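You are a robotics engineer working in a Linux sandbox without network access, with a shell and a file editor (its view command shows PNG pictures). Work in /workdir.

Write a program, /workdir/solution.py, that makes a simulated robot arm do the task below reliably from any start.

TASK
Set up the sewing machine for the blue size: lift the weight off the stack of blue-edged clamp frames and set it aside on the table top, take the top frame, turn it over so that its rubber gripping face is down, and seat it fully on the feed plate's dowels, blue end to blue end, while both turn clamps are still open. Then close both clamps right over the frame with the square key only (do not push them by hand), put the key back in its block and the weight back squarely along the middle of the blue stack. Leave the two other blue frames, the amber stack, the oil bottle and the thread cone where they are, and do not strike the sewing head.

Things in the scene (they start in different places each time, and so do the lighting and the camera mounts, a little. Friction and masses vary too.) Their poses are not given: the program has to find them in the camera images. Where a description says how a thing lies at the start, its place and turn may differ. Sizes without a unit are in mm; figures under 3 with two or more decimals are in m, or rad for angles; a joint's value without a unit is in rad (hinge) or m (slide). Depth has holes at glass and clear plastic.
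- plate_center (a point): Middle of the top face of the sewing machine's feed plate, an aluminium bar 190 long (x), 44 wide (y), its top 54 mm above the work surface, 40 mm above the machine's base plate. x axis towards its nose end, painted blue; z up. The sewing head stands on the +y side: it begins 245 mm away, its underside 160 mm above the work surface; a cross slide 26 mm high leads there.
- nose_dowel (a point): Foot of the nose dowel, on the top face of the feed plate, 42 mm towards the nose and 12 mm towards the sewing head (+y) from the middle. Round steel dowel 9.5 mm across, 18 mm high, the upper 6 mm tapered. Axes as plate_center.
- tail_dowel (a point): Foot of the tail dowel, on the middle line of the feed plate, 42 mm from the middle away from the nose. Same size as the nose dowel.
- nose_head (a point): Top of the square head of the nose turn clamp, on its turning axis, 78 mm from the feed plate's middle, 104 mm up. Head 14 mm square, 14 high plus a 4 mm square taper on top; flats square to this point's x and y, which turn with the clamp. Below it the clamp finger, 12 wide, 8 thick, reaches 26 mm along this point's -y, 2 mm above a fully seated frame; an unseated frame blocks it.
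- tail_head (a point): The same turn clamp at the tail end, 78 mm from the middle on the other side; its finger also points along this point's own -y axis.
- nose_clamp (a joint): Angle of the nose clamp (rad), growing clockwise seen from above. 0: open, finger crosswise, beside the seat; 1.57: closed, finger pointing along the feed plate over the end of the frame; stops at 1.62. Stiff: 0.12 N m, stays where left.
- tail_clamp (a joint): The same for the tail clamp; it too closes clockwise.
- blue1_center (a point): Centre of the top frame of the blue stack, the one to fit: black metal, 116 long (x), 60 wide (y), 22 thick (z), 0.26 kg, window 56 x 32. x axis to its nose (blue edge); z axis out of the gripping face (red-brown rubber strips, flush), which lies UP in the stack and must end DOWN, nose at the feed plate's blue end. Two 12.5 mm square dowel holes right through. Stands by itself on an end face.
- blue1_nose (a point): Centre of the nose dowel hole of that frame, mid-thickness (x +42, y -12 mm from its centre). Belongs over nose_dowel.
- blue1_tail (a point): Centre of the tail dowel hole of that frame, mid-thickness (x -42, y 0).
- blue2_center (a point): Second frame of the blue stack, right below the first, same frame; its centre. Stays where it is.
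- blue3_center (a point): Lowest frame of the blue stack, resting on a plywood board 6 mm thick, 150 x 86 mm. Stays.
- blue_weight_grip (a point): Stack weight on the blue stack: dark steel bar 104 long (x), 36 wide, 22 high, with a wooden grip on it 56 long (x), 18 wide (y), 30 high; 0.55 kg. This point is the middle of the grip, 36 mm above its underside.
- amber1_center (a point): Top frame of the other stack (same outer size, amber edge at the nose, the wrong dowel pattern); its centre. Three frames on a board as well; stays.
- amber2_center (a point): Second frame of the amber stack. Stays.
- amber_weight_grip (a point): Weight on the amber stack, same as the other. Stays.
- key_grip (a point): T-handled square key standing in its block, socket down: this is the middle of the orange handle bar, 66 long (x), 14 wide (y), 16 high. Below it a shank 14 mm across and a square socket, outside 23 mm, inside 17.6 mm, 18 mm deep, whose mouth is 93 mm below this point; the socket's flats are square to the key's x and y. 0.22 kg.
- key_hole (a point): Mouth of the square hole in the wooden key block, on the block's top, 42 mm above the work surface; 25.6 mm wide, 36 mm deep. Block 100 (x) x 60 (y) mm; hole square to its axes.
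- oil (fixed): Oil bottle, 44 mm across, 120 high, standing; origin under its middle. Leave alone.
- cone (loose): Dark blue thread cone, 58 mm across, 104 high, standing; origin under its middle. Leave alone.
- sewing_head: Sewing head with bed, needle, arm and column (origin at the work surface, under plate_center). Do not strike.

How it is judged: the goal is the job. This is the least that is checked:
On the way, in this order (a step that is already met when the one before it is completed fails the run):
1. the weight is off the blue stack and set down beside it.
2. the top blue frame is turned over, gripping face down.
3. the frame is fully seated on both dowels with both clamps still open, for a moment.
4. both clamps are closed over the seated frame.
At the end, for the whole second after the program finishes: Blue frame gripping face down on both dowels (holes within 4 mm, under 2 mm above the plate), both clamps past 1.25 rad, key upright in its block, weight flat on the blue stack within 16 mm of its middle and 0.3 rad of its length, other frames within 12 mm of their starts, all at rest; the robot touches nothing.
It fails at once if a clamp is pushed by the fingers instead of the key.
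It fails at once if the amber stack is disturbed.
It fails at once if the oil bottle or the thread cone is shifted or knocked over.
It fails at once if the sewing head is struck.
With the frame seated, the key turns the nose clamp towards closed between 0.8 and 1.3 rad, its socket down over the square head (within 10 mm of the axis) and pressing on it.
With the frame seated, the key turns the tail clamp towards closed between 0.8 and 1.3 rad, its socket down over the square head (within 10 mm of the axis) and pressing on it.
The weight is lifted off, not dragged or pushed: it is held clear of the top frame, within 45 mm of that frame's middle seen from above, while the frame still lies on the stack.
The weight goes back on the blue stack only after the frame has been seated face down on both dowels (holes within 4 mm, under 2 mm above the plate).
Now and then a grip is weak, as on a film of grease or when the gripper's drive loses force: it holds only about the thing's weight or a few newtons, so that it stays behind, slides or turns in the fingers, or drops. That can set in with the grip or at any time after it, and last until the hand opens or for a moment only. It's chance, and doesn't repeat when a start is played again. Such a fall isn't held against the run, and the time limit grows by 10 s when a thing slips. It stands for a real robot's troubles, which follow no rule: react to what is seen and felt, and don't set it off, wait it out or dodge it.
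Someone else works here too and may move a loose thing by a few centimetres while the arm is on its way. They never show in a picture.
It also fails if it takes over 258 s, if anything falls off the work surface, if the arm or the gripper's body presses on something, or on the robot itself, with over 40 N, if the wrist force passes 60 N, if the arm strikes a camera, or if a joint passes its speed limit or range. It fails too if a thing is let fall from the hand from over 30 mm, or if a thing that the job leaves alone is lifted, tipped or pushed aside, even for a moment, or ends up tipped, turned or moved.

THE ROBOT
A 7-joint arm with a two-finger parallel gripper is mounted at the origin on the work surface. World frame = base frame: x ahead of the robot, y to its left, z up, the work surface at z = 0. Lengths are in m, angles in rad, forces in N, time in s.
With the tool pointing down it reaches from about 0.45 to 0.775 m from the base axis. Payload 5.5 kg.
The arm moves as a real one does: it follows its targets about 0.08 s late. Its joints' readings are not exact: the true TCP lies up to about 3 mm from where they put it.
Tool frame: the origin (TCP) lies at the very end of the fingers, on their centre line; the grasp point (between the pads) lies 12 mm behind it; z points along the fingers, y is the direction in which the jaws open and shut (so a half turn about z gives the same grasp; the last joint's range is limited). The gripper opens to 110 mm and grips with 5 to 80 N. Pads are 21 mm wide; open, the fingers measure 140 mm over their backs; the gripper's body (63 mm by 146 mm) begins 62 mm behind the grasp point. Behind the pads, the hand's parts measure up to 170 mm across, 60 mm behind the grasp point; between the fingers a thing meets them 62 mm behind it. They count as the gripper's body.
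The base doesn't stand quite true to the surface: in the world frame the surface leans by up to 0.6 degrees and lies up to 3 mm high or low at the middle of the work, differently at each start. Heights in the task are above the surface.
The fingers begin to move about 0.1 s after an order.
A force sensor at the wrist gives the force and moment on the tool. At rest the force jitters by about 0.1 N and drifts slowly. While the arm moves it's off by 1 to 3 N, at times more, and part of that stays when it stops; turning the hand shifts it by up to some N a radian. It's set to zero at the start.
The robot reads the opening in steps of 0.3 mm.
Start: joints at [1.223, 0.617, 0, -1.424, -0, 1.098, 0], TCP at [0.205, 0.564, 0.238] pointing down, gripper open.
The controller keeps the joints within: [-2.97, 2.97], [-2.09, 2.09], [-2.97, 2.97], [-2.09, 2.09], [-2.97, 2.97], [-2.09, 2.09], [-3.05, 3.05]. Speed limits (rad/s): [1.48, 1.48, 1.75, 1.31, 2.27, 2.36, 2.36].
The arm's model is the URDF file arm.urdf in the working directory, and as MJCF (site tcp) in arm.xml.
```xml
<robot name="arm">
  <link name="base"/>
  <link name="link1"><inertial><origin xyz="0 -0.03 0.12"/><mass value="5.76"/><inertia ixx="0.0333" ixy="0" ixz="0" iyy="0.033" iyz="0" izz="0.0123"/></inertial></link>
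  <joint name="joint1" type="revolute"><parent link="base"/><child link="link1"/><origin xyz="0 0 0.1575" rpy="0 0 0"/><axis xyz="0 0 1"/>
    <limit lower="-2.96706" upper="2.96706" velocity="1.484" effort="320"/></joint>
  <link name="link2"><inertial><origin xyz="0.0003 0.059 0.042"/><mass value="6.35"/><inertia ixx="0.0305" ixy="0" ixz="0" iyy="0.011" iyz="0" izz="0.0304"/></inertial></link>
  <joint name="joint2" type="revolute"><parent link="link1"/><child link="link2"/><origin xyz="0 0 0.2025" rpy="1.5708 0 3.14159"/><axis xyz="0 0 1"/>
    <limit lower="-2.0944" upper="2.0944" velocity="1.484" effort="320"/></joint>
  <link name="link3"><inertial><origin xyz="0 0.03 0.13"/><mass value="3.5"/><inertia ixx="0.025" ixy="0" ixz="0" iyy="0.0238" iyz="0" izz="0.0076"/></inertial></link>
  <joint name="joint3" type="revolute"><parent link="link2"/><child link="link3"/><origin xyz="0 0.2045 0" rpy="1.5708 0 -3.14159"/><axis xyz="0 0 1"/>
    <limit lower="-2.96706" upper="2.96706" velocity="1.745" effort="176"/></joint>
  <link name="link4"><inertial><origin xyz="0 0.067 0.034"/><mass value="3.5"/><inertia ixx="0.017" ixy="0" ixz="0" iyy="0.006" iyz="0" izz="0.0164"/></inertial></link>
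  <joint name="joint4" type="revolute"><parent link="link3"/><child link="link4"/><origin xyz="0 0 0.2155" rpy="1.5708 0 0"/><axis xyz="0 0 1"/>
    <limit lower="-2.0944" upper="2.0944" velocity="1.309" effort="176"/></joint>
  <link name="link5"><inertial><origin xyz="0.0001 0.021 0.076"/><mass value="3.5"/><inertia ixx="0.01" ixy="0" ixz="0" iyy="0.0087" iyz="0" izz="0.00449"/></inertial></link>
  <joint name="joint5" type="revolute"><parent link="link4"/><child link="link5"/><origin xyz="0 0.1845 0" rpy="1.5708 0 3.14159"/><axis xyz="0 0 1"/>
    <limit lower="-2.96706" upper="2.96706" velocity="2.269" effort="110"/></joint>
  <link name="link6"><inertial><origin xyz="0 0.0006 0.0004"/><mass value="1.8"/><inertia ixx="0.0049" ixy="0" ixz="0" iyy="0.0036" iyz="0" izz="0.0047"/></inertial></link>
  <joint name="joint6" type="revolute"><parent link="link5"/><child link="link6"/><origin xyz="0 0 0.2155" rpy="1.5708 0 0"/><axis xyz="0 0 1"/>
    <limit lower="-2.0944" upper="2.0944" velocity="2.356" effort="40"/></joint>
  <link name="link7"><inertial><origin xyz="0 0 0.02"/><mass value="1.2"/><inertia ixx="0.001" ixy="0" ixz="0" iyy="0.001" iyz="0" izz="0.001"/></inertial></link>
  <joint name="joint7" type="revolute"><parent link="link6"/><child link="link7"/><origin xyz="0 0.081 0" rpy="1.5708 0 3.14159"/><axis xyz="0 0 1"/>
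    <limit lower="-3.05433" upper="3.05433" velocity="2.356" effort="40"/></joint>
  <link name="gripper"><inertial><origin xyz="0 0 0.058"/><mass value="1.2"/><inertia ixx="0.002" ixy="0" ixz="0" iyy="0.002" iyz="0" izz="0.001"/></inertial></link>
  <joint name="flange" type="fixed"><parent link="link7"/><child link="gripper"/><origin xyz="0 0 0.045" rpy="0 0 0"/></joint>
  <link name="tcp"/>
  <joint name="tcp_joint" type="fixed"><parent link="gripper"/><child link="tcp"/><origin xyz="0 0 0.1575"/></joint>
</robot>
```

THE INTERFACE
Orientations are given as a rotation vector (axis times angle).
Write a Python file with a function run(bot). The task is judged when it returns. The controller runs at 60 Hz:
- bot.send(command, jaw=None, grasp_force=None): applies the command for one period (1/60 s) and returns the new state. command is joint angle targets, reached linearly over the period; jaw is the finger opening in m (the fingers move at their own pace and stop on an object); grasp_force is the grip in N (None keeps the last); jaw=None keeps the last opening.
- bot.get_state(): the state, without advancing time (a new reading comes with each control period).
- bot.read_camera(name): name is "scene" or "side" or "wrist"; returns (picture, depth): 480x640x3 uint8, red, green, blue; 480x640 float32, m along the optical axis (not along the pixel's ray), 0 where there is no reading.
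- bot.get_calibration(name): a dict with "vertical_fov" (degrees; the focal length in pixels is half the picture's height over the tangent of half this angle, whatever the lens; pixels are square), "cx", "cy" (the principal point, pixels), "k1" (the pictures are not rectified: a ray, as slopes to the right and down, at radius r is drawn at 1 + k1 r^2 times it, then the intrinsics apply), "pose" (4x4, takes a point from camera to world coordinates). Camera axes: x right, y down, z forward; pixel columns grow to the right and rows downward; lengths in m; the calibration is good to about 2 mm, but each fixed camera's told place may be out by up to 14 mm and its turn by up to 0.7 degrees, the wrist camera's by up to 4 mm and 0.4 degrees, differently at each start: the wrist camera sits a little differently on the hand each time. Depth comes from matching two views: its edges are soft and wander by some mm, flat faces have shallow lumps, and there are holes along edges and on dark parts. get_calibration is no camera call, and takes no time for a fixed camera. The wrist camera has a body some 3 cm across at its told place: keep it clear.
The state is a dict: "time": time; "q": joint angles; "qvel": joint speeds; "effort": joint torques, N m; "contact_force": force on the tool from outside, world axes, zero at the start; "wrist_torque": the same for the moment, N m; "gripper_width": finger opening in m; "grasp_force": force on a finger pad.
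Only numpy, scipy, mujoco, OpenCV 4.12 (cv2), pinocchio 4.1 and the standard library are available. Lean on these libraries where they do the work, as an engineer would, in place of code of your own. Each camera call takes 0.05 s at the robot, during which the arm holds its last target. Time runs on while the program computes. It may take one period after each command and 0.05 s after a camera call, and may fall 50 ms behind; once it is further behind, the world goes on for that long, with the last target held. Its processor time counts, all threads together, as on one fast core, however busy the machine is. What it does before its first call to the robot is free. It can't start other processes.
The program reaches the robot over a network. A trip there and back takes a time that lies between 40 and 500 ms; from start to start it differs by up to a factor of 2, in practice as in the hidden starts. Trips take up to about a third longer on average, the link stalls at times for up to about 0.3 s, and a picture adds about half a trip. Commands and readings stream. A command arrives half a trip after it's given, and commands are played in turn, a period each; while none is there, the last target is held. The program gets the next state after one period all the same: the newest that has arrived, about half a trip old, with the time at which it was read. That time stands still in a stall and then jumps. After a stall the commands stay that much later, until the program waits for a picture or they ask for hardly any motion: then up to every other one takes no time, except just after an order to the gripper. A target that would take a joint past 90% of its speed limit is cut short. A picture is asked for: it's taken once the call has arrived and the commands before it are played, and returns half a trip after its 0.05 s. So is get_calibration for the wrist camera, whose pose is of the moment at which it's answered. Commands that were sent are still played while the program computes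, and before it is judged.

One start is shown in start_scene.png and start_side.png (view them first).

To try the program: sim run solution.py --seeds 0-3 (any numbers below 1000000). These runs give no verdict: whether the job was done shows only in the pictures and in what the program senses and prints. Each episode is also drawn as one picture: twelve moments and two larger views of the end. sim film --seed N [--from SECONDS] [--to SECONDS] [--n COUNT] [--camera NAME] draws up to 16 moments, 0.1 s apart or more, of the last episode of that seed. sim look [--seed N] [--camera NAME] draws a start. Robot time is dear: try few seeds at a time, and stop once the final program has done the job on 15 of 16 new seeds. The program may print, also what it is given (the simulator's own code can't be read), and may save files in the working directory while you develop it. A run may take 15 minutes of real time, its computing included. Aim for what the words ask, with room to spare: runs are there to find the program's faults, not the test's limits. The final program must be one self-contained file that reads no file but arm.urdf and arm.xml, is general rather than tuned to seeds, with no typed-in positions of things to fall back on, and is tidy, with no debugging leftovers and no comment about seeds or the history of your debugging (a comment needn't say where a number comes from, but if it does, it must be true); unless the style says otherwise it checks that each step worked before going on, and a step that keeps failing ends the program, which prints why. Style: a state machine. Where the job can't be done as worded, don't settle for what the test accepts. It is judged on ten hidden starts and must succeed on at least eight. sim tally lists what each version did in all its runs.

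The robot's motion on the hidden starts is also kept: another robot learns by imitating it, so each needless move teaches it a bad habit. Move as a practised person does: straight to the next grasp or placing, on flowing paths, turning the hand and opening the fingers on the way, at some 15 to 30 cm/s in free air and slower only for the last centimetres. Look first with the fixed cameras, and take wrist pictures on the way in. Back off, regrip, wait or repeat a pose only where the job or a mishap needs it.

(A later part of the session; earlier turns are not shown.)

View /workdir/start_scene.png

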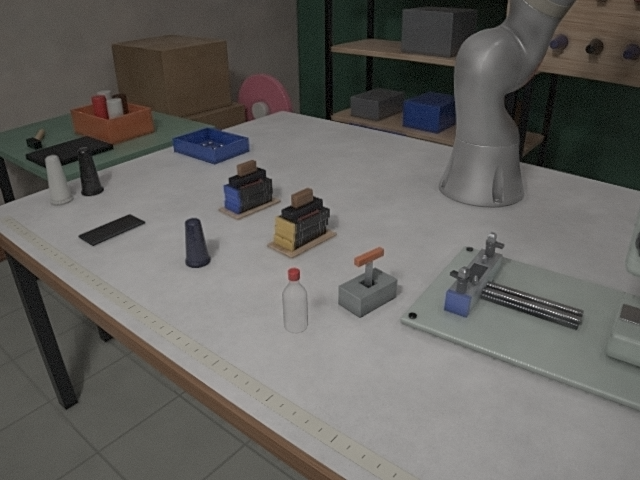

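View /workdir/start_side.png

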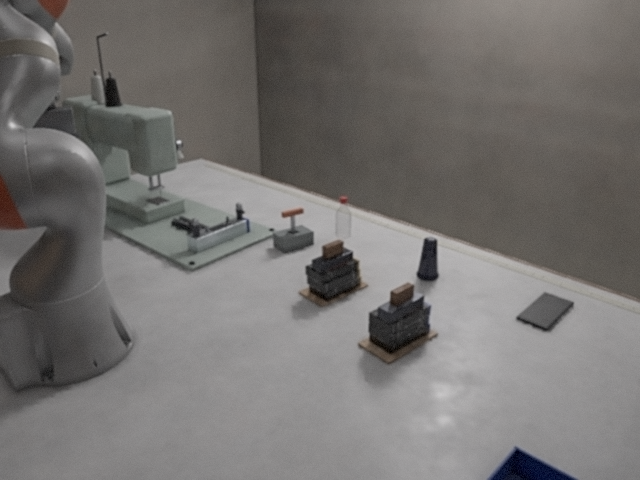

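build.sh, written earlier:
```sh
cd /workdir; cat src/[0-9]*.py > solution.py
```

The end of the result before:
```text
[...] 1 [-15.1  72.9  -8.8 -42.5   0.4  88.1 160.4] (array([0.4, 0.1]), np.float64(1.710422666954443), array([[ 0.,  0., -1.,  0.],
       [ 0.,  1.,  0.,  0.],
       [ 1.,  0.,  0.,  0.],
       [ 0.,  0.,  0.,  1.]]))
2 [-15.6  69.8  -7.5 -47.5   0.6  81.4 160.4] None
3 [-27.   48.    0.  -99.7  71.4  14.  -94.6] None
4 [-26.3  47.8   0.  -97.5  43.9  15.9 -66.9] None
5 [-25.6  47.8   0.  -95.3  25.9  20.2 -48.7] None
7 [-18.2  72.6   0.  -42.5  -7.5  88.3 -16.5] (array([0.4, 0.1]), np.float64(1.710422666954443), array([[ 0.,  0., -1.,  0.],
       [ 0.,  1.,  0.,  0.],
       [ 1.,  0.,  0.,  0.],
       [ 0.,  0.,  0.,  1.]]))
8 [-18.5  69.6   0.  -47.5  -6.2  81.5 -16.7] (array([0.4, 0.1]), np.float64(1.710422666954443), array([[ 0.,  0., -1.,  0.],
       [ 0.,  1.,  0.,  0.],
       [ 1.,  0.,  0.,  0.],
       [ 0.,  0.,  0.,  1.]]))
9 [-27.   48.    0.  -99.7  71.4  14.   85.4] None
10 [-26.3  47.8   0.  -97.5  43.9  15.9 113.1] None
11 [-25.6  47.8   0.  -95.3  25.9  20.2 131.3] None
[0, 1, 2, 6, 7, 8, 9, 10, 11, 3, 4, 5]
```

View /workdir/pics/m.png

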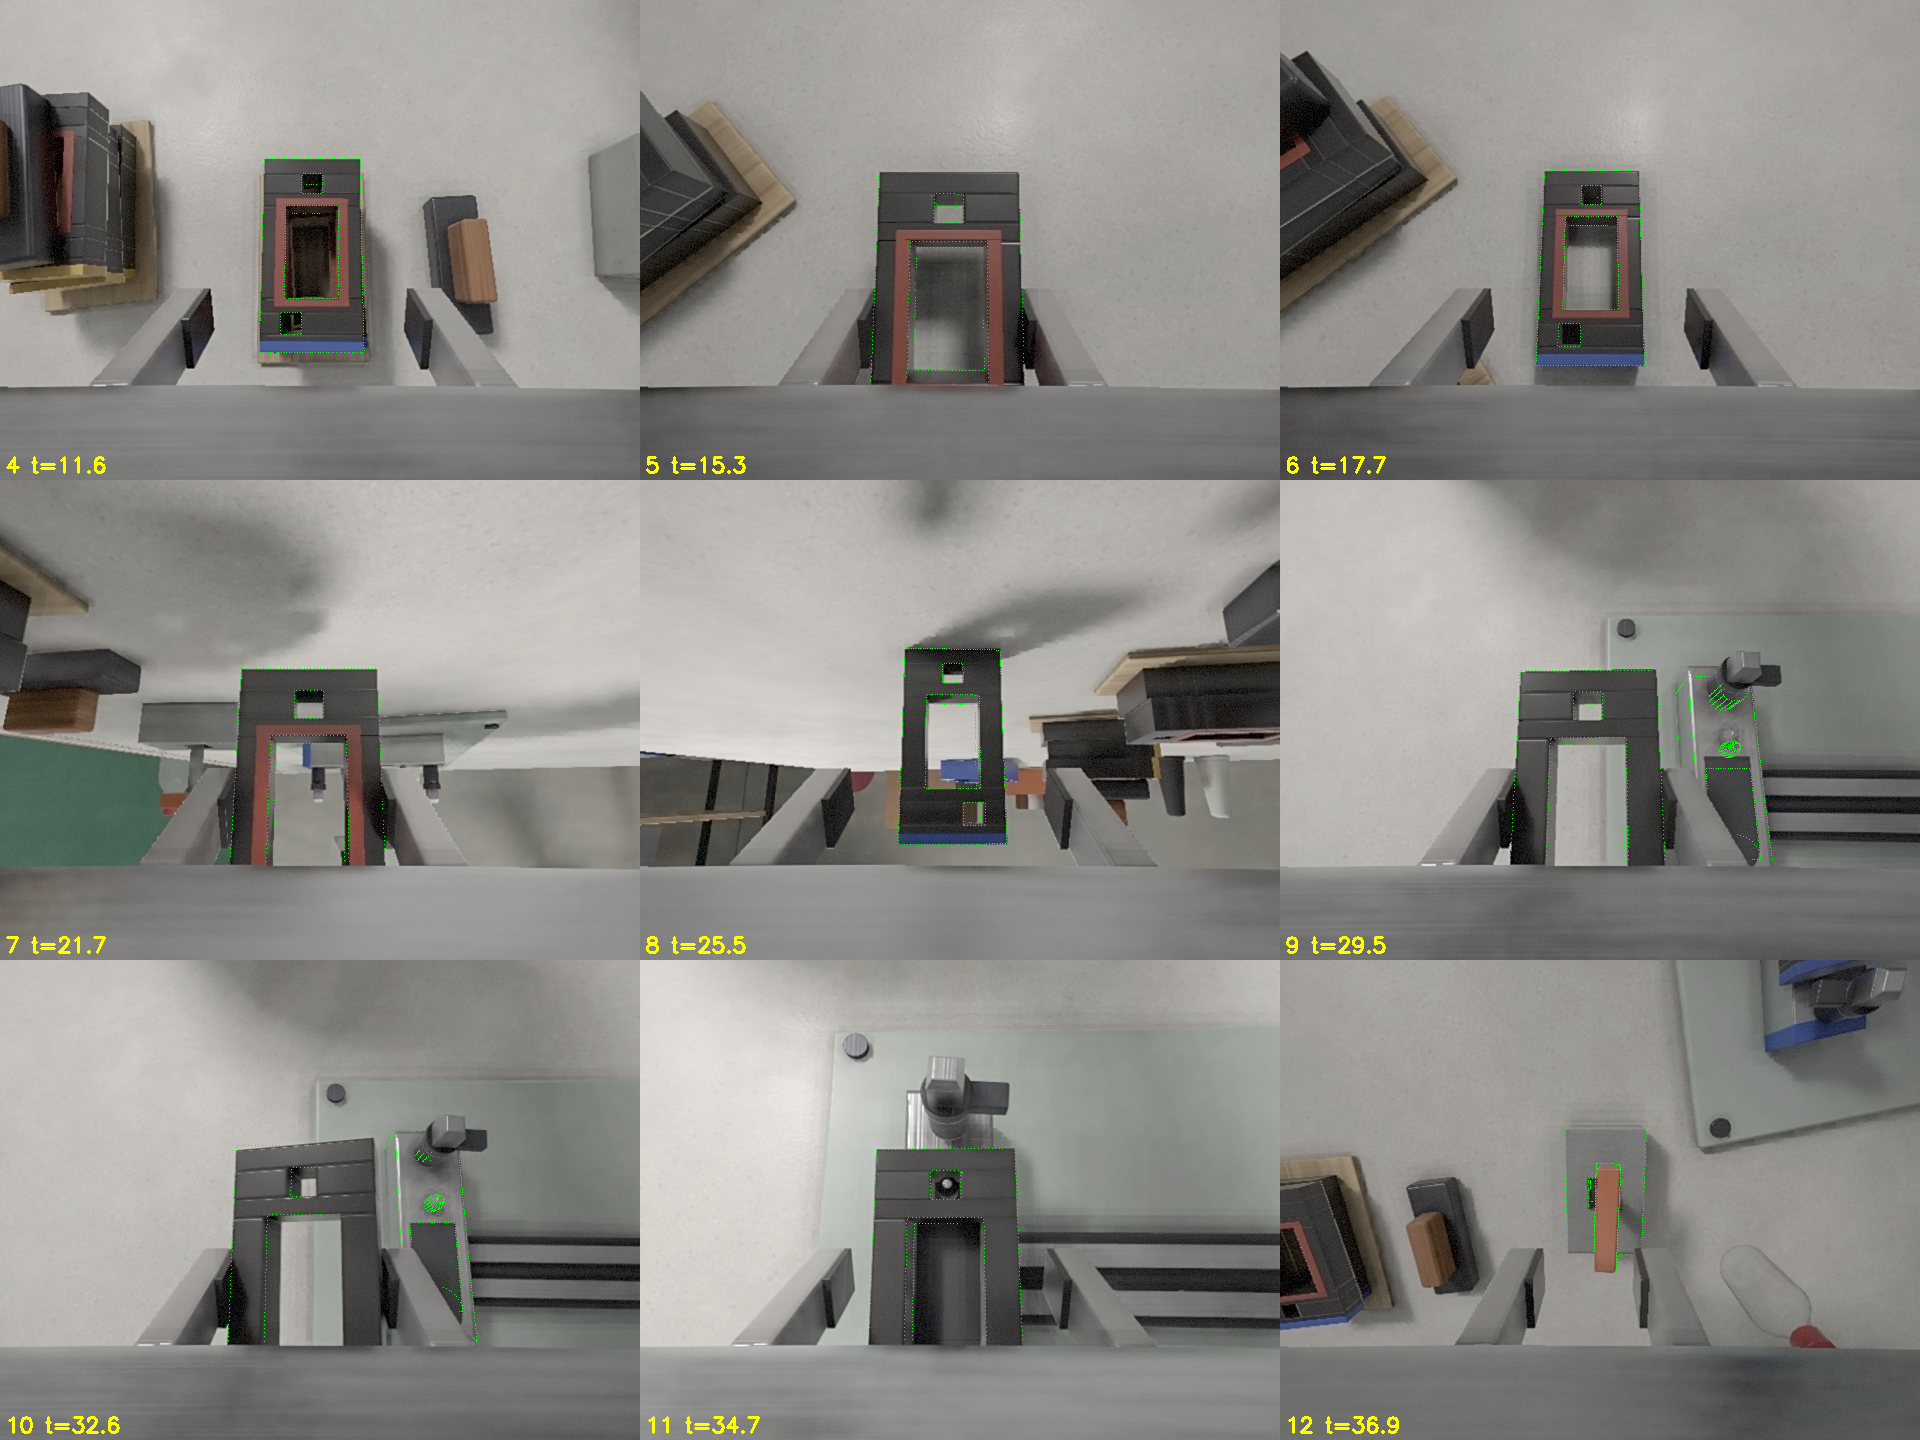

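```bash
cd /workdir && wc -l src/* && cat src/00_head.py src/10_geom.py src/20_models.py
```

```bash
cd /workdir && cat src/30_vision.py src/40_world.py
```

```bash
cd /workdir && cat src/50_arm.py
```

```bash
cd /workdir && sed -n 1,330p src/60_job.py
```

```bash
cd /workdir && sed -n 331,800p src/60_job.py
```

```bash
cd /workdir && for f in dev/ed.py dev/rec.py dev/off.py dev/show.py dev/drop.py dev/drops.json dev/build.sh; do echo "## $f"; cat $f; done; ls dev data keep; sim tally | tail -30
```

```text
   41 src/00_head.py
  130 src/10_geom.py
  108 src/20_models.py
  212 src/30_vision.py
  193 src/40_world.py
  181 src/50_arm.py
  614 src/60_job.py
 1479 total
"""Set up the sewing machine for the blue size.

A state machine (class Job) parks the weight, stands the top blue frame on its end, takes it again from
its other face, seats it, closes both clamps with the key and puts key and weight back.

Things are found roughly with a fixed camera, and finely by fitting their shapes to a wrist picture on
the way in to every grasp and placing. What is in the hand is measured in the same picture as its goal.
The arm is stiff, so things are put down in a light grip, in which they can give way.
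"""
from collections import Counter, deque, namedtuple
from enum import Enum, auto
from itertools import islice, product

import cv2
import mujoco
import numpy as np
from numpy.linalg import inv, norm
from scipy import ndimage
from scipy.signal import windows
from scipy.spatial.transform import Rotation

cv2.setNumThreads(1)

MM, PI, DEG = 1e-3, np.pi, np.pi / 180
X, Y, Z = np.eye(3)
WIDTH, HEIGHT = 640, 480
RATE = 60

FAST, NEAR, SLOW = 0.27, 0.11, 0.04     # m/s: in free air, near things, on the last centimetres
FIRM, LIGHT = 50.0, 14.0                # N: grip for carrying, and for putting down
BUMP, CRASH = 10.0, 25.0                # N: jump in force that stops a placing, or any other move
CLEARANCE = 25 * MM                     # kept from everything on the way
HOVER = 70 * MM                         # how far short of a grasp the wrist picture is taken
MAX_SLANT = 74 * DEG                    # of the tool, from pointing down
LIFT = dict(weight=45 * MM, frame=40 * MM, key=62 * MM)     # straight up after a grasp
SEEN = 0.2                              # least support for a thing to count as seen
SHUT, SHUT_ENOUGH = 1.55, 1.42          # rad: clamp angle aimed for, and accepted
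KEY_PLAY = 0.41                         # rad: turn lost in the socket and the fingers
MAX_SETBACKS = 4                        # in any one state


# ---------------------------------------------------------------- poses and shapes

def pose(p=(0, 0, 0), R=np.eye(3)):
    T = np.eye(4)
    T[:3, :3], T[:3, 3] = R, p
    return T


def spin(axis, angle):
    """Pose of a pure turn about an axis."""
    return pose(R=cv2.Rodrigues(np.asarray(axis, float) * angle)[0])


def shifted(T, offset):
    """T moved by an offset in world axes."""
    return pose(T[:3, 3] + offset, T[:3, :3])


def apply(T, points):
    return points @ T[:3, :3].T + T[:3, 3]


def unit(v):
    return v / np.maximum(norm(v, axis=-1, keepdims=True), 1e-12)


def wrap(angle, period=2 * PI):
    return (angle + period / 2) % period - period / 2


def heading(v):
    return np.arctan2(v[1], v[0])


def angle_between(a, b):
    return np.arccos(np.clip(a @ b, -1, 1))


def turn_between(a, b):
    """Pose of the least turn that takes direction a to b."""
    return spin(unit(np.cross(a, b)), angle_between(a, b))


class Part:
    """Upright box, or cylinder if `round`, narrowing to `taper` times its width on top. Sizes in mm."""

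    def __init__(self, length, width, z0, z1, x=0, y=0, taper=1.0, round=False):
        self.centre = np.array([x, y, (z0 + z1) / 2]) * MM
        self.half = np.array([length, width, z1 - z0]) * MM / 2
        n = 16 if round else 4
        a = (np.arange(n) + 0.5) * 2 * PI / n
        ring = np.c_[np.cos(a), np.sin(a), np.zeros(n)] / np.cos(PI / n) * self.half
        self.low = self.centre + ring - Z * self.half
        self.high = self.centre + ring * taper + Z * self.half
        self.sides = unit(np.cross(np.roll(self.low, -1, 0) - self.low, self.high - self.low))
        self.normals = np.vstack([self.sides, Z, -Z])
        self.offsets = (self.normals * np.vstack([self.low, self.high[0], self.low[0]])).sum(1)

    def outside(self, points):
        """How far points lie outside (negative: inside)."""
        return (points @ self.normals.T - self.offsets).max(1)

    def faces(self, pitch):
        """Rows of point, normal, spread over the faces."""
        def steps(length):
            n = max(1, int(length / pitch))
            return (np.arange(n) + 0.5) / n

        rows = []
        for i, normal in enumerate(self.sides):
            j = (i + 1) % len(self.low)
            for s in steps(norm(self.low[j] - self.low[i])):
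                a, b = (r[i] + s * (r[j] - r[i]) for r in (self.low, self.high))
                rows += [np.r_[a + t * (b - a), normal] for t in steps(norm(b - a))]
        for side in (1, -1):
            rows += [np.r_[self.centre + self.half * (2 * s - 1, 2 * t - 1, side), side * Z]
                     for s in steps(2 * self.half[0]) for t in steps(2 * self.half[1])]
        rows = np.array(rows)
        return rows[self.outside(rows[:, :3]) < 1e-6]

    def edges(self, pitch, hole=False):
        """Rows of point, direction and the two faces' normals, spread along the edges."""
        rows = []
        for i, side in enumerate(self.sides):
            j = (i + 1) % len(self.low)
            wall = -side if hole else side
            lines = [(self.low[i], self.low[j], -Z, wall), (self.high[i], self.high[j], Z, wall)]
            if not hole:
                lines.append((self.low[j], self.high[j], side, self.sides[j]))
            for a, b, n1, n2 in lines:
                n = max(1, int(norm(b - a) / pitch))
                rows += [np.r_[a + (k + 0.5) / n * (b - a), unit(b - a), n1, n2] for k in range(n)]
        return np.array(rows)


class Shape:
    """A rigid thing made of parts, with holes and painted marks, sampled for comparison with pictures."""

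    def __init__(self, *parts, holes=(), marks=(), pitch=4 * MM):
        self.parts = parts
        faces, edges = [], []
        for part in parts:
            for rows, found in ((part.faces(pitch), faces), (part.edges(pitch / 2), edges)):
                for other in (*parts, *holes):
                    if other is not part:
                        rows = rows[other.outside(rows[:, :3]) > 0.5 * MM]
                found.append(rows)
        for hole in holes:
            rim = hole.edges(pitch / 2, hole=True)
            edges.append(rim[np.min([abs(part.outside(rim[:, :3])) for part in parts], 0) < 0.1 * MM])
        for mark in marks:
            rim = mark.edges(pitch / 2, hole=True)
            rim = rim[rim[:, 8] > 0]
            edges.append(np.c_[rim[:, :9], rim[:, 6:9]])
        faces, edges = np.random.default_rng(0).permutation(np.vstack(faces)), np.vstack(edges)
        self.points, self.normals = faces[:, :3], faces[:, 3:]
        self.edges = edges.reshape(-1, 4, 3)
        self.corners = np.vstack([ring for part in parts for ring in (part.low, part.high)])
        self.outline = np.vstack([self.corners, self.edges[::6, 0]])

    def distance(self, T, points):
        """Distance of points from the parts' bounding boxes, with the shape at T."""
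        local = apply(inv(T), points)
        best = np.inf
        for part in self.parts:
            d = np.maximum(abs(local - part.centre) - part.half, 0)
            best = np.minimum(best, np.einsum("...i,...i", d, d))
        return np.sqrt(best)


# ---------------------------------------------------------------- the things (sizes in mm)

WINDOW = Part(56, 32, -11, 11)
FRAME = Shape(Part(116, 60, -11, 11), pitch=3 * MM,
              holes=[WINDOW, Part(12.5, 12.5, -11, 11, 42, -12), Part(12.5, 12.5, -11, 11, -42)])
WEIGHT = Shape(Part(102, 35, 0, 22), Part(54.5, 17.5, 22, 52), pitch=3 * MM)    # less its rounded edges
PILE = Shape(Part(116, 60, -44, 0), Part(150, 86, -50, -44), holes=[Part(56, 32, -44, 0)])
STACK = Shape(Part(150, 86, 0, 6), Part(116, 60, 6, 72), Part(104, 36, 72, 94), Part(56, 18, 94, 124))
KEY = Shape(Part(66, 14, -8, 8), Part(14, 14, -71, -8, round=True), Part(23, 23, -93, -71), pitch=2 * MM)
BLOCK = Shape(Part(100, 60, 0, 42), holes=[Part(25.6, 25.6, 6, 42)])
KEY_AND_BLOCK = Shape(Part(100, 60, 0, 42), Part(14, 14, 42, 91), Part(66, 14, 91, 107))
PLATE = Shape(Part(189, 43, -40, 0),
              *[Part(9.5, 9.5, 0, 12, *at, round=True) for at in ((42, 12), (-42, 0))],
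              *[Part(9.5, 9.5, 12, 18, *at, taper=0.45, round=True) for at in ((42, 12), (-42, 0))],
              *[Part(17, 17, 0, 24, x, round=True) for x in (78, -78)],
              marks=[Part(55.8, 29.2, -1, 0, -2.3), Part(29.2, 29.2, -1, 0, 25.6, round=True)], pitch=3 * MM)
CLAMP = Shape(Part(14, 14, -18, -4), Part(14, 14, -4, 0, taper=0.65), Part(21, 21, -26, -18, round=True),
              Part(12, 26, -26, -18, y=-13), pitch=1.5 * MM)
MACHINE = Shape(Part(320, 800, -54, -40, y=320), Part(54, 190, -40, -22, y=115),
                Part(190, 480, -40, 450, 18, 475), pitch=0.1)     # base plate, cross slide, sewing head

SHAPES = dict(frame=FRAME, weight=WEIGHT, pile=PILE, amber=STACK, key=KEY, block=BLOCK, plate=PLATE,
              nose=CLAMP, tail=CLAMP, machine=MACHINE)
OPEN_CLAMPS = dict(tail=pose((-78 * MM, 0, 50 * MM)) @ spin(Z, PI), nose=pose((78 * MM, 0, 50 * MM)))
SEAT = pose(11 * MM * Z) @ spin(X, PI)      # the frame on the plate
KEY_IN_BLOCK = pose(99 * MM * Z)
KEY_ON_HEAD = pose(75 * MM * Z)
NOSE_UP, FACE_DOWN = spin(Y, -PI / 2), spin(X, PI)

# Attitudes in which a thing can be taken for its use, and the others in which it can rest.
READY = dict(frame=[NOSE_UP, FACE_DOWN], weight=[pose()], key=[pose()])
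FALLEN = dict(frame=[pose(), spin(X, PI / 2), spin(X, -PI / 2), inv(NOSE_UP)],
              weight=[spin(X, 106 * DEG), spin(X, -106 * DEG)], key=[spin(X, 87 * DEG), spin(X, -87 * DEG)])


def visible_hand(opening):
    """What the wrist camera sees of the gripper, in the tool frame."""
    half = opening / MM / 2
    return Shape(*[Part(20.8, 3, -26.2, 0, y=side * (half + 1.5)) for side in (1, -1)],
                 *[Part(21.5, 11, -77.5, -0.75, y=side * (half + 8.5)) for side in (1, -1)],
                 Part(48.6, 150, -120, -77.5), pitch=3 * MM)


HAND_BODY = Shape(Part(63, 146, -150, -74), Part(50, 170, -95, -72), pitch=16 * MM).outline
FINGER = Shape(Part(21.5, 15, -74, 0, y=7.5), pitch=4 * MM).outline


def hand_points(opening):
    return np.vstack([HAND_BODY, *[(FINGER + opening / 2 * Y) * (1, side, 1) for side in (1, -1)]])


# ---------------------------------------------------------------- grasps

# tool: the tool's pose on the thing; rank: lower is preferred; final: fit for putting the thing to use
Grasp = namedtuple("Grasp", "tool width opening rank final")
RESCUE = 20     # rank from which grasps serve only for fallen things


def grasp(point, approach, jaws, width, rank, final, play=26):
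    """Grasp with the middle of the pads at a point; the fingers open wider by the play (mm)."""
    R = np.c_[np.cross(jaws, approach), jaws, approach]
    return Grasp(pose(np.array(point) * MM + 12 * MM * approach, R), width * MM, (width + play) * MM, rank, final)


def frame_grasps():
    """Across the width, from either face, slanted so that two of them make up a half turn."""
    for face, end, side in product((1, -1), repeat=3):
        for rank, (slant, shift) in enumerate([(30, 0), (25, 6), (20, 14)]):
            approach = -np.array([end * np.sin(slant * DEG), 0, face * np.cos(slant * DEG)])
            camera_facing = side == -face * end
            yield grasp((end * shift, 0, 7 * face), approach, side * Y, 60,
                        rank + 3 * (end < 0) + 6 * (not camera_facing), face < 0)


def handle_grasps(height, width):
    return [grasp((0, 0, height), -Z, side * Y, width, 0, True) for side in (1, -1)]


def rescue_grasps(shape, *necks):
    """Grasps from all round for a fallen thing; a neck is a point, a jaw axis and the width there."""
    for (order, (point, jaws, width)), angle, shy, side in product(
            enumerate(necks), np.arange(0, 360, 15) * DEG, (0, 4, 8, 12), (1, -1)):
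        approach = apply(spin(jaws, angle), np.roll(jaws, 1))
        option = grasp(point - shy * approach, approach, side * jaws, width, RESCUE + order + shy // 4, False, 16)
        if shape.distance(pose(), apply(option.tool, hand_points(option.opening))).min() > 2.5 * MM:
            yield option


GRASPS = dict(
    frame=[*frame_grasps(), *rescue_grasps(FRAME, ((0, 0, 0), Y, 60), *[((0, y, 0), Z, 22) for y in (20, -20)],
                                           *[((0, y, 0), Y, 14) for y in (23, -23)],
                                           *[((x, 0, 0), X, 30) for x in (43, -43)])],
    weight=[*handle_grasps(38, 18), *rescue_grasps(WEIGHT, ((0, 0, 38), Y, 18), ((0, 0, 38), X, 56),
                                                   ((0, 0, 11), Y, 36), ((0, 0, 26), Z, 52))],
    key=[*handle_grasps(0, 14), *rescue_grasps(KEY, ((0, 0, 0), Y, 14), ((0, 0, -32), X, 14),
                                               ((0, 0, 0), X, 66), ((0, 0, -55), X, 14))])


def from_above(tool, slant=MAX_SLANT):
    return tool[..., 2, 2] < -np.cos(slant)


def rights(name, option):
    """Whether a grasp can put the thing down in an attitude in which it is ready for use."""
    return any(from_above(attitude @ option.tool, 62 * DEG) and abs((attitude @ option.tool)[2, 1]) < 0.1
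               for attitude in READY[name])
```

```text
# ---------------------------------------------------------------- vision

class Lens:
    def __init__(self, calibration):
        self.focal = HEIGHT / 2 / np.tan(np.radians(calibration["vertical_fov"]) / 2)
        self.centre = np.array([calibration["cx"], calibration["cy"]])
        self.k1 = calibration["k1"]
        K = np.array([[self.focal, 0, self.centre[0]], [0, self.focal, self.centre[1]], [0, 0, 1]])
        slopes, _ = cv2.initInverseRectificationMap(K, np.array([self.k1, 0, 0, 0]), None, np.eye(3),
                                                    (WIDTH, HEIGHT), cv2.CV_32FC2)
        self.rays = np.dstack([slopes, np.ones((HEIGHT, WIDTH), np.float32)])

    def project(self, points):
        slopes = points[..., :2] / np.maximum(points[..., 2:], 0.01)
        r2 = np.minimum(slopes[..., :1] ** 2 + slopes[..., 1:] ** 2, 2.0)
        return self.centre + self.focal * slopes * (1 + self.k1 * r2)


def sample(image, pixels):
    """Image values at an (n, m, 2) array of pixel positions."""
    return cv2.remap(image, pixels.astype(np.float32), None, cv2.INTER_LINEAR, borderMode=cv2.BORDER_REPLICATE)


def peak(strength, offsets):
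    """Offset and height of the maximum of every row, interpolated; height 0 if it lies at an end."""
    rows, best = np.arange(len(strength)), strength.argmax(1)
    k = np.clip(best, 1, strength.shape[1] - 2)
    a, b, c = (strength[rows, k + i] for i in (-1, 0, 1))
    fraction = np.clip(0.5 * (a - c) / np.minimum(a - 2 * b + c, -1e-9), -1, 1)
    return offsets[k] + fraction * (offsets[1] - offsets[0]), b * (best == k)


class View:
    """A colour and depth picture with its camera pose; finds shapes in it."""

    def __init__(self, picture, depth, lens, camera):
        self.picture, self.depth, self.lens, self.camera = picture, depth, lens, camera
        self.smooth = cv2.GaussianBlur(picture.astype(np.float32), (0, 0), 0.7)
        self.filled = depth.copy()
        valid = (depth > 0).astype(np.float32)
        for size in (3, 7):
            mean = cv2.blur(depth, (size, size)) / np.maximum(cv2.blur(valid, (size, size)), 1e-3)
            np.copyto(self.filled, mean, where=self.filled < 0.01)
        self.nearest = cv2.erode(np.where(self.filled > 0.01, self.filled, np.float32(9)), np.ones((5, 5)))

    def cloud(self, step=2):
        """World points and their colours."""
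        depth = self.depth[::step, ::step]
        ok = depth > 0
        return (apply(self.camera, self.lens.rays[::step, ::step][ok] * depth[ok, None]),
                self.smooth[::step, ::step][ok])

    def lookup(self, image, points):
        """Image values where camera-frame points are drawn; 0 outside the picture."""
        pixels = np.rint(self.lens.project(points)).astype(int)
        u, v = pixels[..., 0], pixels[..., 1]
        inside = (u >= 2) & (u < WIDTH - 2) & (v >= 2) & (v < HEIGHT - 2)
        return image[v * inside, u * inside] * inside

    def facing(self, shape, T):
        """Camera-frame points and normals of the faces that the camera looks at."""
        C = inv(self.camera) @ T
        points, normals = apply(C, shape.points), shape.normals @ C[:3, :3].T
        front = (unit(points) * normals).sum(1) < -0.2
        return points[front], normals[front]

    def evidence(self, points, tolerance, lenient=True):
        """Shares of the points that lie on what is seen, and that the camera sees right through
        (if lenient, by more than the blur of the depth's edges)."""
        depth = self.lookup(self.depth, points)
        gap = np.where(depth > 0, depth - points[..., 2], -1)
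        through = gap > tolerance
        if lenient:
            through &= self.lookup(self.nearest, points) - points[..., 2] > tolerance
        return (abs(gap) < tolerance).mean(-1), through.mean(-1)

    def support(self, shape, T, tolerance=4 * MM):
        """How well the picture bears out the shape at T: up to 1, and negative if it is not there."""
        on, through = self.evidence(self.facing(shape, T)[0], tolerance)
        return on - 4 * through

    def shows(self, shape, T):
        """Whether the shape is plainly seen at T."""
        on, through = self.evidence(self.facing(shape, T)[0], 4 * MM)
        return on > 0.28 and through < 0.05 * on

    def match(self, shape, T, reach, turns, step=5 * MM, tolerance=6 * MM):
        """Best pose and its support among level shifts of T within reach and turns about the vertical."""
        line = np.arange(-round(reach / step), round(reach / step) + 1) * step
        shifts = np.array([(x, y, 0) for x in line for y in line])
        seen_shifts = (shifts @ self.camera[:3, :3]).astype(np.float32)
        best = T, -np.inf
        for turn in turns:
            turned = pose(T[:3, 3], spin(Z, turn)[:3, :3] @ T[:3, :3])
            points = self.facing(shape, turned)[0][:180].astype(np.float32)
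            on, through = self.evidence(points + seen_shifts[:, None], tolerance, lenient=False)
            score = on - 2 * through - 0.3 * norm(shifts, axis=1) - 0.01 * abs(turn)
            if score.max() > best[1]:
                best = shifted(turned, shifts[score.argmax()]), score.max()
        return best

    def colours(self, shape, T, where):
        """Colours of those of the shape's face points, picked by a mask, that are in sight."""
        C = inv(self.camera) @ T
        points = apply(C, shape.points[where])
        front = (points * (shape.normals[where] @ C[:3, :3].T)).sum(1) < 0
        points = points[front & (abs(self.lookup(self.filled, points) - points[:, 2]) < 6 * MM)]
        u, v = np.rint(self.lens.project(points)).astype(int).T
        return self.smooth[v, u]

    def face_errors(self, shape, T, gate):
        """Depth against the faces: points, directions, errors and their spreads, in the camera frame."""
        points, normals = self.facing(shape, T)
        gap = self.lookup(self.depth, points) - points[:, 2]
        error = gap / points[:, 2] * (points * normals).sum(1)
        ok = (abs(error) < gate) & (abs(gap) < 3 * gate)
        return points[ok], normals[ok], error[ok], np.full(ok.sum(), 1 * MM)

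    def edge_errors(self, shape, T, gate, use_colour):
        """Steps in depth or colour against the edges, given as by face_errors."""
        C = inv(self.camera) @ T
        points = apply(C, shape.edges[:, 0])
        along, n1, n2 = (shape.edges[:, k] @ C[:3, :3].T for k in (1, 2, 3))
        rays = unit(points)
        f1, f2 = (rays * n1).sum(1), (rays * n2).sum(1)
        ok = f1 * f2 < 0
        if use_colour:
            bend = (n1 * n2).sum(1)
            ok |= (np.maximum(f1, f2) < -0.2) & ((bend < 0.8) | (bend > 0.999))
        ok &= self.lookup(self.nearest, points) > points[:, 2] - gate - 4 * MM
        if not ok.any():
            return points[ok], points[ok], f1[ok], f1[ok]
        points, out = points[ok], unit(np.cross(rays[ok], along[ok]))
        out[(out * (n1 + n2)[ok]).sum(1) < 0] *= -1
        pixels = self.lens.project(points)
        tangent = unit(self.lens.project(points + along[ok] * 1e-4) - pixels)
        across = tangent[:, ::-1] * (1, -1)
        scale = ((self.lens.project(points + out * 1e-4) - pixels) * across).sum(1) / 1e-4
        across, scale = across * np.sign(scale)[:, None], abs(scale)
        span = 3.5 if use_colour else max(4.0, gate * np.median(scale))
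        offsets = np.arange(-span, span + 0.1, 0.5)
        line = pixels[:, None] + offsets[:, None] * across[:, None]
        middles = offsets[1:-1]
        if use_colour:
            colour = sample(self.smooth, line)
            strength = norm(colour[:, 2:] - colour[:, :-2], axis=2) * np.exp(-0.5 * (middles / 3) ** 2)
            offset, height = peak(strength, middles)
            ok, spread = height > 4, 0.5 + 6 / np.maximum(height, 1)
        else:
            gap = sample(self.filled, line) - points[:, 2:]
            leaves_shape = ndimage.maximum_filter1d(abs(gap) < gate + 3 * MM, 5, axis=1, origin=2)
            offset, height = peak((gap[:, 2:] - gap[:, :-2]) * leaves_shape[:, 1:-1], middles)
            ok, spread = height > 2.5 * MM, np.full(len(points), 2.0)
        return points[ok], out[ok], (offset / scale)[ok], (spread / scale)[ok]

    def fit(self, shape, T0, slack, gates=(8, 6, 4, 3, 3, 2, 2, 2), pivot=(0, 0, 0)):
        """Pose near T0 that fits depth and edges best. slack: how far it may be off along (mm) and
        about (degrees) its own axes; gates (mm): errors beyond these are ignored, round by round."""
        prior = np.diag(1 / (np.asarray(slack) * np.repeat([MM, DEG], 3)) ** 2)
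        state, T = np.zeros(6), T0
        for gate in np.array(gates) * MM:
            found = [self.face_errors(shape, T, gate), self.edge_errors(shape, T, gate, False)]
            if gate < 3.5 * MM:
                found.append(self.edge_errors(shape, T, gate, True))
            points, normals, error, spread = (np.concatenate(column) for column in zip(*found))
            C = inv(T) @ self.camera
            normals = normals @ C[:3, :3].T
            J = np.c_[normals, np.cross(apply(C, points) - pivot, normals)]
            step = np.zeros(6)
            for _ in range(3):
                weight = 0.1 / (spread ** 2 + (error - J @ step) ** 2 * (2 * MM / gate) ** 2)
                step = np.linalg.solve(J.T * weight @ J + prior, J.T @ (weight * error) - prior @ state)
            state += step
            T = T0 @ pose(state[:3] + pivot, cv2.Rodrigues(state[3:])[0]) @ pose(-np.array(pivot))
        return T


def fit_plane(points, gates):
    """z = a x + b y + c through the points near z = 0, closing in gate by gate; None if too few."""
    A, plane = np.c_[points[:, :2], np.ones(len(points))], np.zeros(3)
    for gate in gates:
        near = abs(points[:, 2] - A @ plane) < gate * MM
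        if near.sum() < 1500:
            return None
        plane = np.linalg.lstsq(A[near], points[near, 2], rcond=None)[0]
    return plane


def blobs(points, cell, least, crowd=1):
    """Groups of points that hang together seen from above, largest first."""
    if len(points) == 0:
        return []
    cells = tuple(((points[:, :2] - points[:, :2].min(0)) / cell).astype(int).T)
    count = np.zeros([c.max() + 1 for c in cells])
    np.add.at(count, cells, 1)
    labels, n = ndimage.label(count >= crowd, np.ones((3, 3)))
    groups = [points[labels[cells] == k + 1] for k in range(n)]
    return sorted((g for g in groups if len(g) >= least), key=len, reverse=True)


def is_blue(colours):
    return colours[:, 2] > 1.15 * colours[:, 0] + 4


def is_amber(colours):
    return colours[:, 1] > 1.15 * colours[:, 2] + 4


def is_reddish(colours):
    return colours[:, 0] > 1.13 * colours[:, 1] + 3


# ---------------------------------------------------------------- what is where

class World:
    """The believed poses of the things and of the work surface."""

    def __init__(self):
        self.at = {}
        self.shapes = dict(SHAPES)
        self.clutter = []
        self.plane = np.zeros(3)

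    def height(self, points):
        return points[..., 2] - points[..., :2] @ self.plane[:2] - self.plane[2]

    def on_surface(self, xy, yaw=0.0):
        up = unit(np.r_[-self.plane[:2], 1])
        return pose(np.r_[xy, xy @ self.plane[:2] + self.plane[2]]) @ turn_between(Z, up) @ spin(Z, yaw)

    def resting(self, name, xy, yaw, attitude):
        """Pose of a thing that rests on the surface in an attitude."""
        drop = apply(attitude, self.shapes[name].corners)[:, 2].min()
        return self.on_surface(xy, yaw) @ pose(-drop * Z) @ attitude

    def set_plate(self, T):
        for name, local in OPEN_CLAMPS.items():
            self.at[name] = T @ local @ spin(Z, -self.clamp_angle(name) if name in self.at else 0)
        self.at["plate"] = self.at["machine"] = T

    def clamp_angle(self, name):
        return -heading((inv(self.at["plate"] @ OPEN_CLAMPS[name]) @ self.at[name])[:, 0])

    def add_clutter(self, points):
        """Enters whatever the points belong to as an upright obstacle."""
        centre, size, angle = cv2.minAreaRect(points[:, :2].astype(np.float32))
        length, width = np.maximum(np.array(size) / MM + 10, 55)
        name = f"clutter {len(self.clutter)}"
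        self.clutter.append(name)
        self.shapes[name] = Shape(Part(length, width, 0, self.height(points).max() / MM), pitch=0.05)
        self.at[name] = self.on_surface(np.array(centre), angle * DEG)

    def distance(self, points, skip=(), only=None):
        """Distance of points from the nearest thing."""
        best = np.full(points.shape[:-1], np.inf)
        middle = points.reshape(-1, 3).mean(0)
        reach = norm(points - middle, axis=-1).max() + 0.06
        for name in only or self.at:
            shape, T = self.shapes[name], self.at[name]
            if name not in skip and shape.distance(T, middle) < reach:
                best = np.minimum(best, shape.distance(T, points))
        return best

    def unexplained(self, points, margin, skip=()):
        """The points above the surface that belong to no known thing."""
        points = points[(self.height(points) > 0.6 * margin) & (self.height(points) < 0.14)]
        return points[self.distance(points, skip) > margin] if len(points) else points

    def survey(self, view):
        """Finds everything roughly in a fixed camera's view; False if something is missing."""
        def in_reach(step):
            points, colours = view.cloud(step)
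            radius = np.hypot(points[:, 0], points[:, 1])
            near = (radius > 0.25) & (radius < 0.92) & (points[:, 0] > 0.1) & (points[:, 2] < 0.2)
            return points[near], colours[near]

        plane = fit_plane(in_reach(3)[0], (40, 15, 6, 4))
        if plane is None:
            return False
        level = turn_between(unit(np.r_[-plane[:2], 1]), Z)
        eye = view.camera[:3, 3]
        view.camera = pose(eye - Z * (eye[:2] @ plane[:2] + plane[2]), level[:3, :3] @ view.camera[:3, :3])
        points, colours = in_reach(1)
        white = np.median(colours[abs(points[:, 2]) < 4 * MM][::20], axis=0)
        raised = points[:, 2] > 10 * MM
        points, colours = points[raised], colours[raised] * white.mean() / white
        z = points[:, 2]

        def settle(shape, T):
            return view.fit(shape, T, (10, 10, 1, 0.1, 0.1, 8), gates=(12, 10, 8, 6))

        def match(shape, T, turns):
            return view.match(shape, T, 15 * MM, turns, step=7.5 * MM, tolerance=13 * MM)

        handles = blobs(points[(colours[:, 0] > 1.07 * colours[:, 1]) & (z > 0.088) & (z < 0.135)], 8 * MM, 30)
        seeds = [self.on_surface(handle[:, :2].mean(0)) for handle in handles[:8]]
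        turns = np.arange(-90, 90, 9) * DEG
        stacks = [match(STACK, T, turns) for T in seeds]
        order = [k for k in np.argsort([-support for _, support in stacks])[:2] if stacks[k][1] > 0]
        keys = [match(KEY_AND_BLOCK, T, turns) for k, T in enumerate(seeds) if k not in order]
        block, support = max(keys, key=lambda found: found[1], default=(None, 0))
        if len(order) < 2 or support < SEEN:
            return False

        def painted(T, test):
            return points[(z > 0.014) & (z < 0.072) & test(colours) & (STACK.distance(T, points) < 10 * MM)]

        amber, blue = sorted((settle(STACK, stacks[k][0]) for k in order),
                             key=lambda T: len(painted(T, is_blue)) - len(painted(T, is_amber)))
        if len(painted(blue, is_blue)) + len(painted(amber, is_amber)) < 20:
            return False
        if apply(inv(blue), painted(blue, is_blue))[:, 0].sum() < 0:
            blue = blue @ spin(Z, PI)

        paint = points[is_blue(colours) & (z > 0.02) & (z < 0.06) & (STACK.distance(blue, points) > 0.02)]
        plates = [match(PLATE, self.on_surface(nose[:, :2].mean(0), yaw) @ pose((-0.09, 0, 0.054)), [0])
                  for nose in blobs(paint, 8 * MM, 15)[:3] for yaw in np.arange(0, 360, 5) * DEG]
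        plate, support = max(plates, key=lambda found: found[1], default=(None, 0))
        if support < SEEN:
            return False

        block = settle(KEY_AND_BLOCK, block)
        self.at.update(amber=amber, pile=blue @ pose(50 * MM * Z), frame=blue @ pose(61 * MM * Z),
                       weight=blue @ pose(72 * MM * Z), block=block, key=block @ KEY_IN_BLOCK)
        self.set_plate(settle(PLATE, plate))
        for blob in blobs(self.unexplained(points, 20 * MM), 8 * MM, 40, crowd=4):
            self.add_clutter(blob)
        return True

    def update_surface(self, view):
        plane = fit_plane(view.cloud(4)[0], (8, 4, 2, 1.5))
        if plane is not None and norm(plane[:2]) < 1.2 * DEG:
            self.plane = plane

    def locate(self, view, name, reach=45 * MM, turn=30 * DEG, tilt=1.0):
        """Measures a thing near its believed pose, if it is in sight there."""
        shape = self.shapes[name]
        turns = np.linspace(-turn, turn, 2 * round(turn / DEG / 7.5) + 1)
        T, _ = view.match(shape, self.at[name], reach, turns, step=7.5 * MM)
        T, _ = view.match(shape, T, 6 * MM, np.arange(-6, 7, 2) * DEG, step=2 * MM)
        T = view.fit(shape, T, (8, 8, 6, tilt, tilt, 8), gates=(6, 4, 3, 3, 2, 2, 2))
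        if view.support(shape, T) < SEEN:
            return False
        if name == "plate":
            self.set_plate(T)
        else:
            self.at[name] = T
        return True

    def locate_clamp(self, view, name, reach):
        """Measures a clamp's angle and, within reach, the place of its head."""
        opened = self.at[name] @ spin(Z, self.clamp_angle(name))
        T, _ = view.match(CLAMP, opened @ spin(Z, -0.8), reach, np.arange(-0.9, 0.91, 0.1), 2 * MM, 3 * MM)
        slack = max(reach / MM / 2, 0.3)
        T = view.fit(CLAMP, T, (slack, slack, 2, 0.05, 0.05, 8), gates=(4, 3, 2, 2, 1.5, 1.5))
        finger = apply(inv(view.camera) @ T, CLAMP.points[(CLAMP.points[:, 1] < -16 * MM) & (CLAMP.normals[:, 2] > 0.9)])
        if view.evidence(finger, 3 * MM)[0] < 0.25:
            return False
        self.at[name] = T
        return True

    def orient_frame(self, view):
        """Tells the frame's nose and gripping face by their colours."""
        x, y, z = FRAME.points.T
        nose, tail = x > 53 * MM, x < -53 * MM
        strips = (abs(x) < 30 * MM) & (abs(y) > 18 * MM) & (abs(y) < 26 * MM) & (abs(z) > 10.5 * MM)

        def vote(where, test, expected):
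            colours = view.colours(FRAME, self.at["frame"], where)
            return 0 if len(colours) < 12 else 1 if test(colours).mean() > expected else -1

        if vote(nose, is_blue, 0.25) < vote(tail, is_blue, 0.25):
            self.at["frame"] = self.at["frame"] @ spin(Z, PI)
        if vote(strips & (z > 0), is_reddish, 0.2) < vote(strips & (z < 0), is_reddish, 0.2):
            self.at["frame"] = self.at["frame"] @ spin(X, PI)

    def search(self, view, name):
        """Looks for a thing that has fallen, in whatever way it lies."""
        shape, best = self.shapes[name], (0.9, None)
        for blob in blobs(self.unexplained(view.cloud(2)[0], 6 * MM, skip=[name]), 5 * MM, 60, crowd=2)[:3]:
            centre = np.array(cv2.minAreaRect(blob[:, :2].astype(np.float32))[0])
            middle = blob.mean(0)
            slope = np.linalg.lstsq(blob[:, :2] - middle[:2], blob[:, 2] - middle[2], rcond=None)[0]
            leans = [pose()] + [turn_between(Z, unit(np.r_[-slope, 1]))] * int(norm(slope) > 0.1)
            for rest, lean in product(READY[name][:1] + FALLEN[name][:2], leans):
                guesses = []
                for yaw in np.arange(0, 360, 12) * DEG:
                    T = lean @ spin(Z, yaw) @ rest
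                    corners = apply(T, shape.corners)
                    low, high = corners.min(0), corners.max(0)
                    T[:3, 3] = np.r_[centre - (low + high)[:2] / 2, np.percentile(blob[:, 2], 98) - high[2]]
                    guesses.append(view.match(shape, T, 15 * MM, [0]))
                T = max(guesses, key=lambda found: found[1])[0]
                T = view.fit(shape, T, (10, 10, 10, 15, 15, 15), gates=(10, 8, 8, 6, 4, 3, 2, 2))
                score = view.support(shape, T) + (shape.distance(T, blob) < 3 * MM).mean()
                if score > best[0] and self.height(apply(T, shape.corners)).min() > -4 * MM:
                    best = score, T
        if best[1] is None:
            return False
        self.at[name] = best[1]
        if name == "frame":
            self.orient_frame(view)
        return True
```

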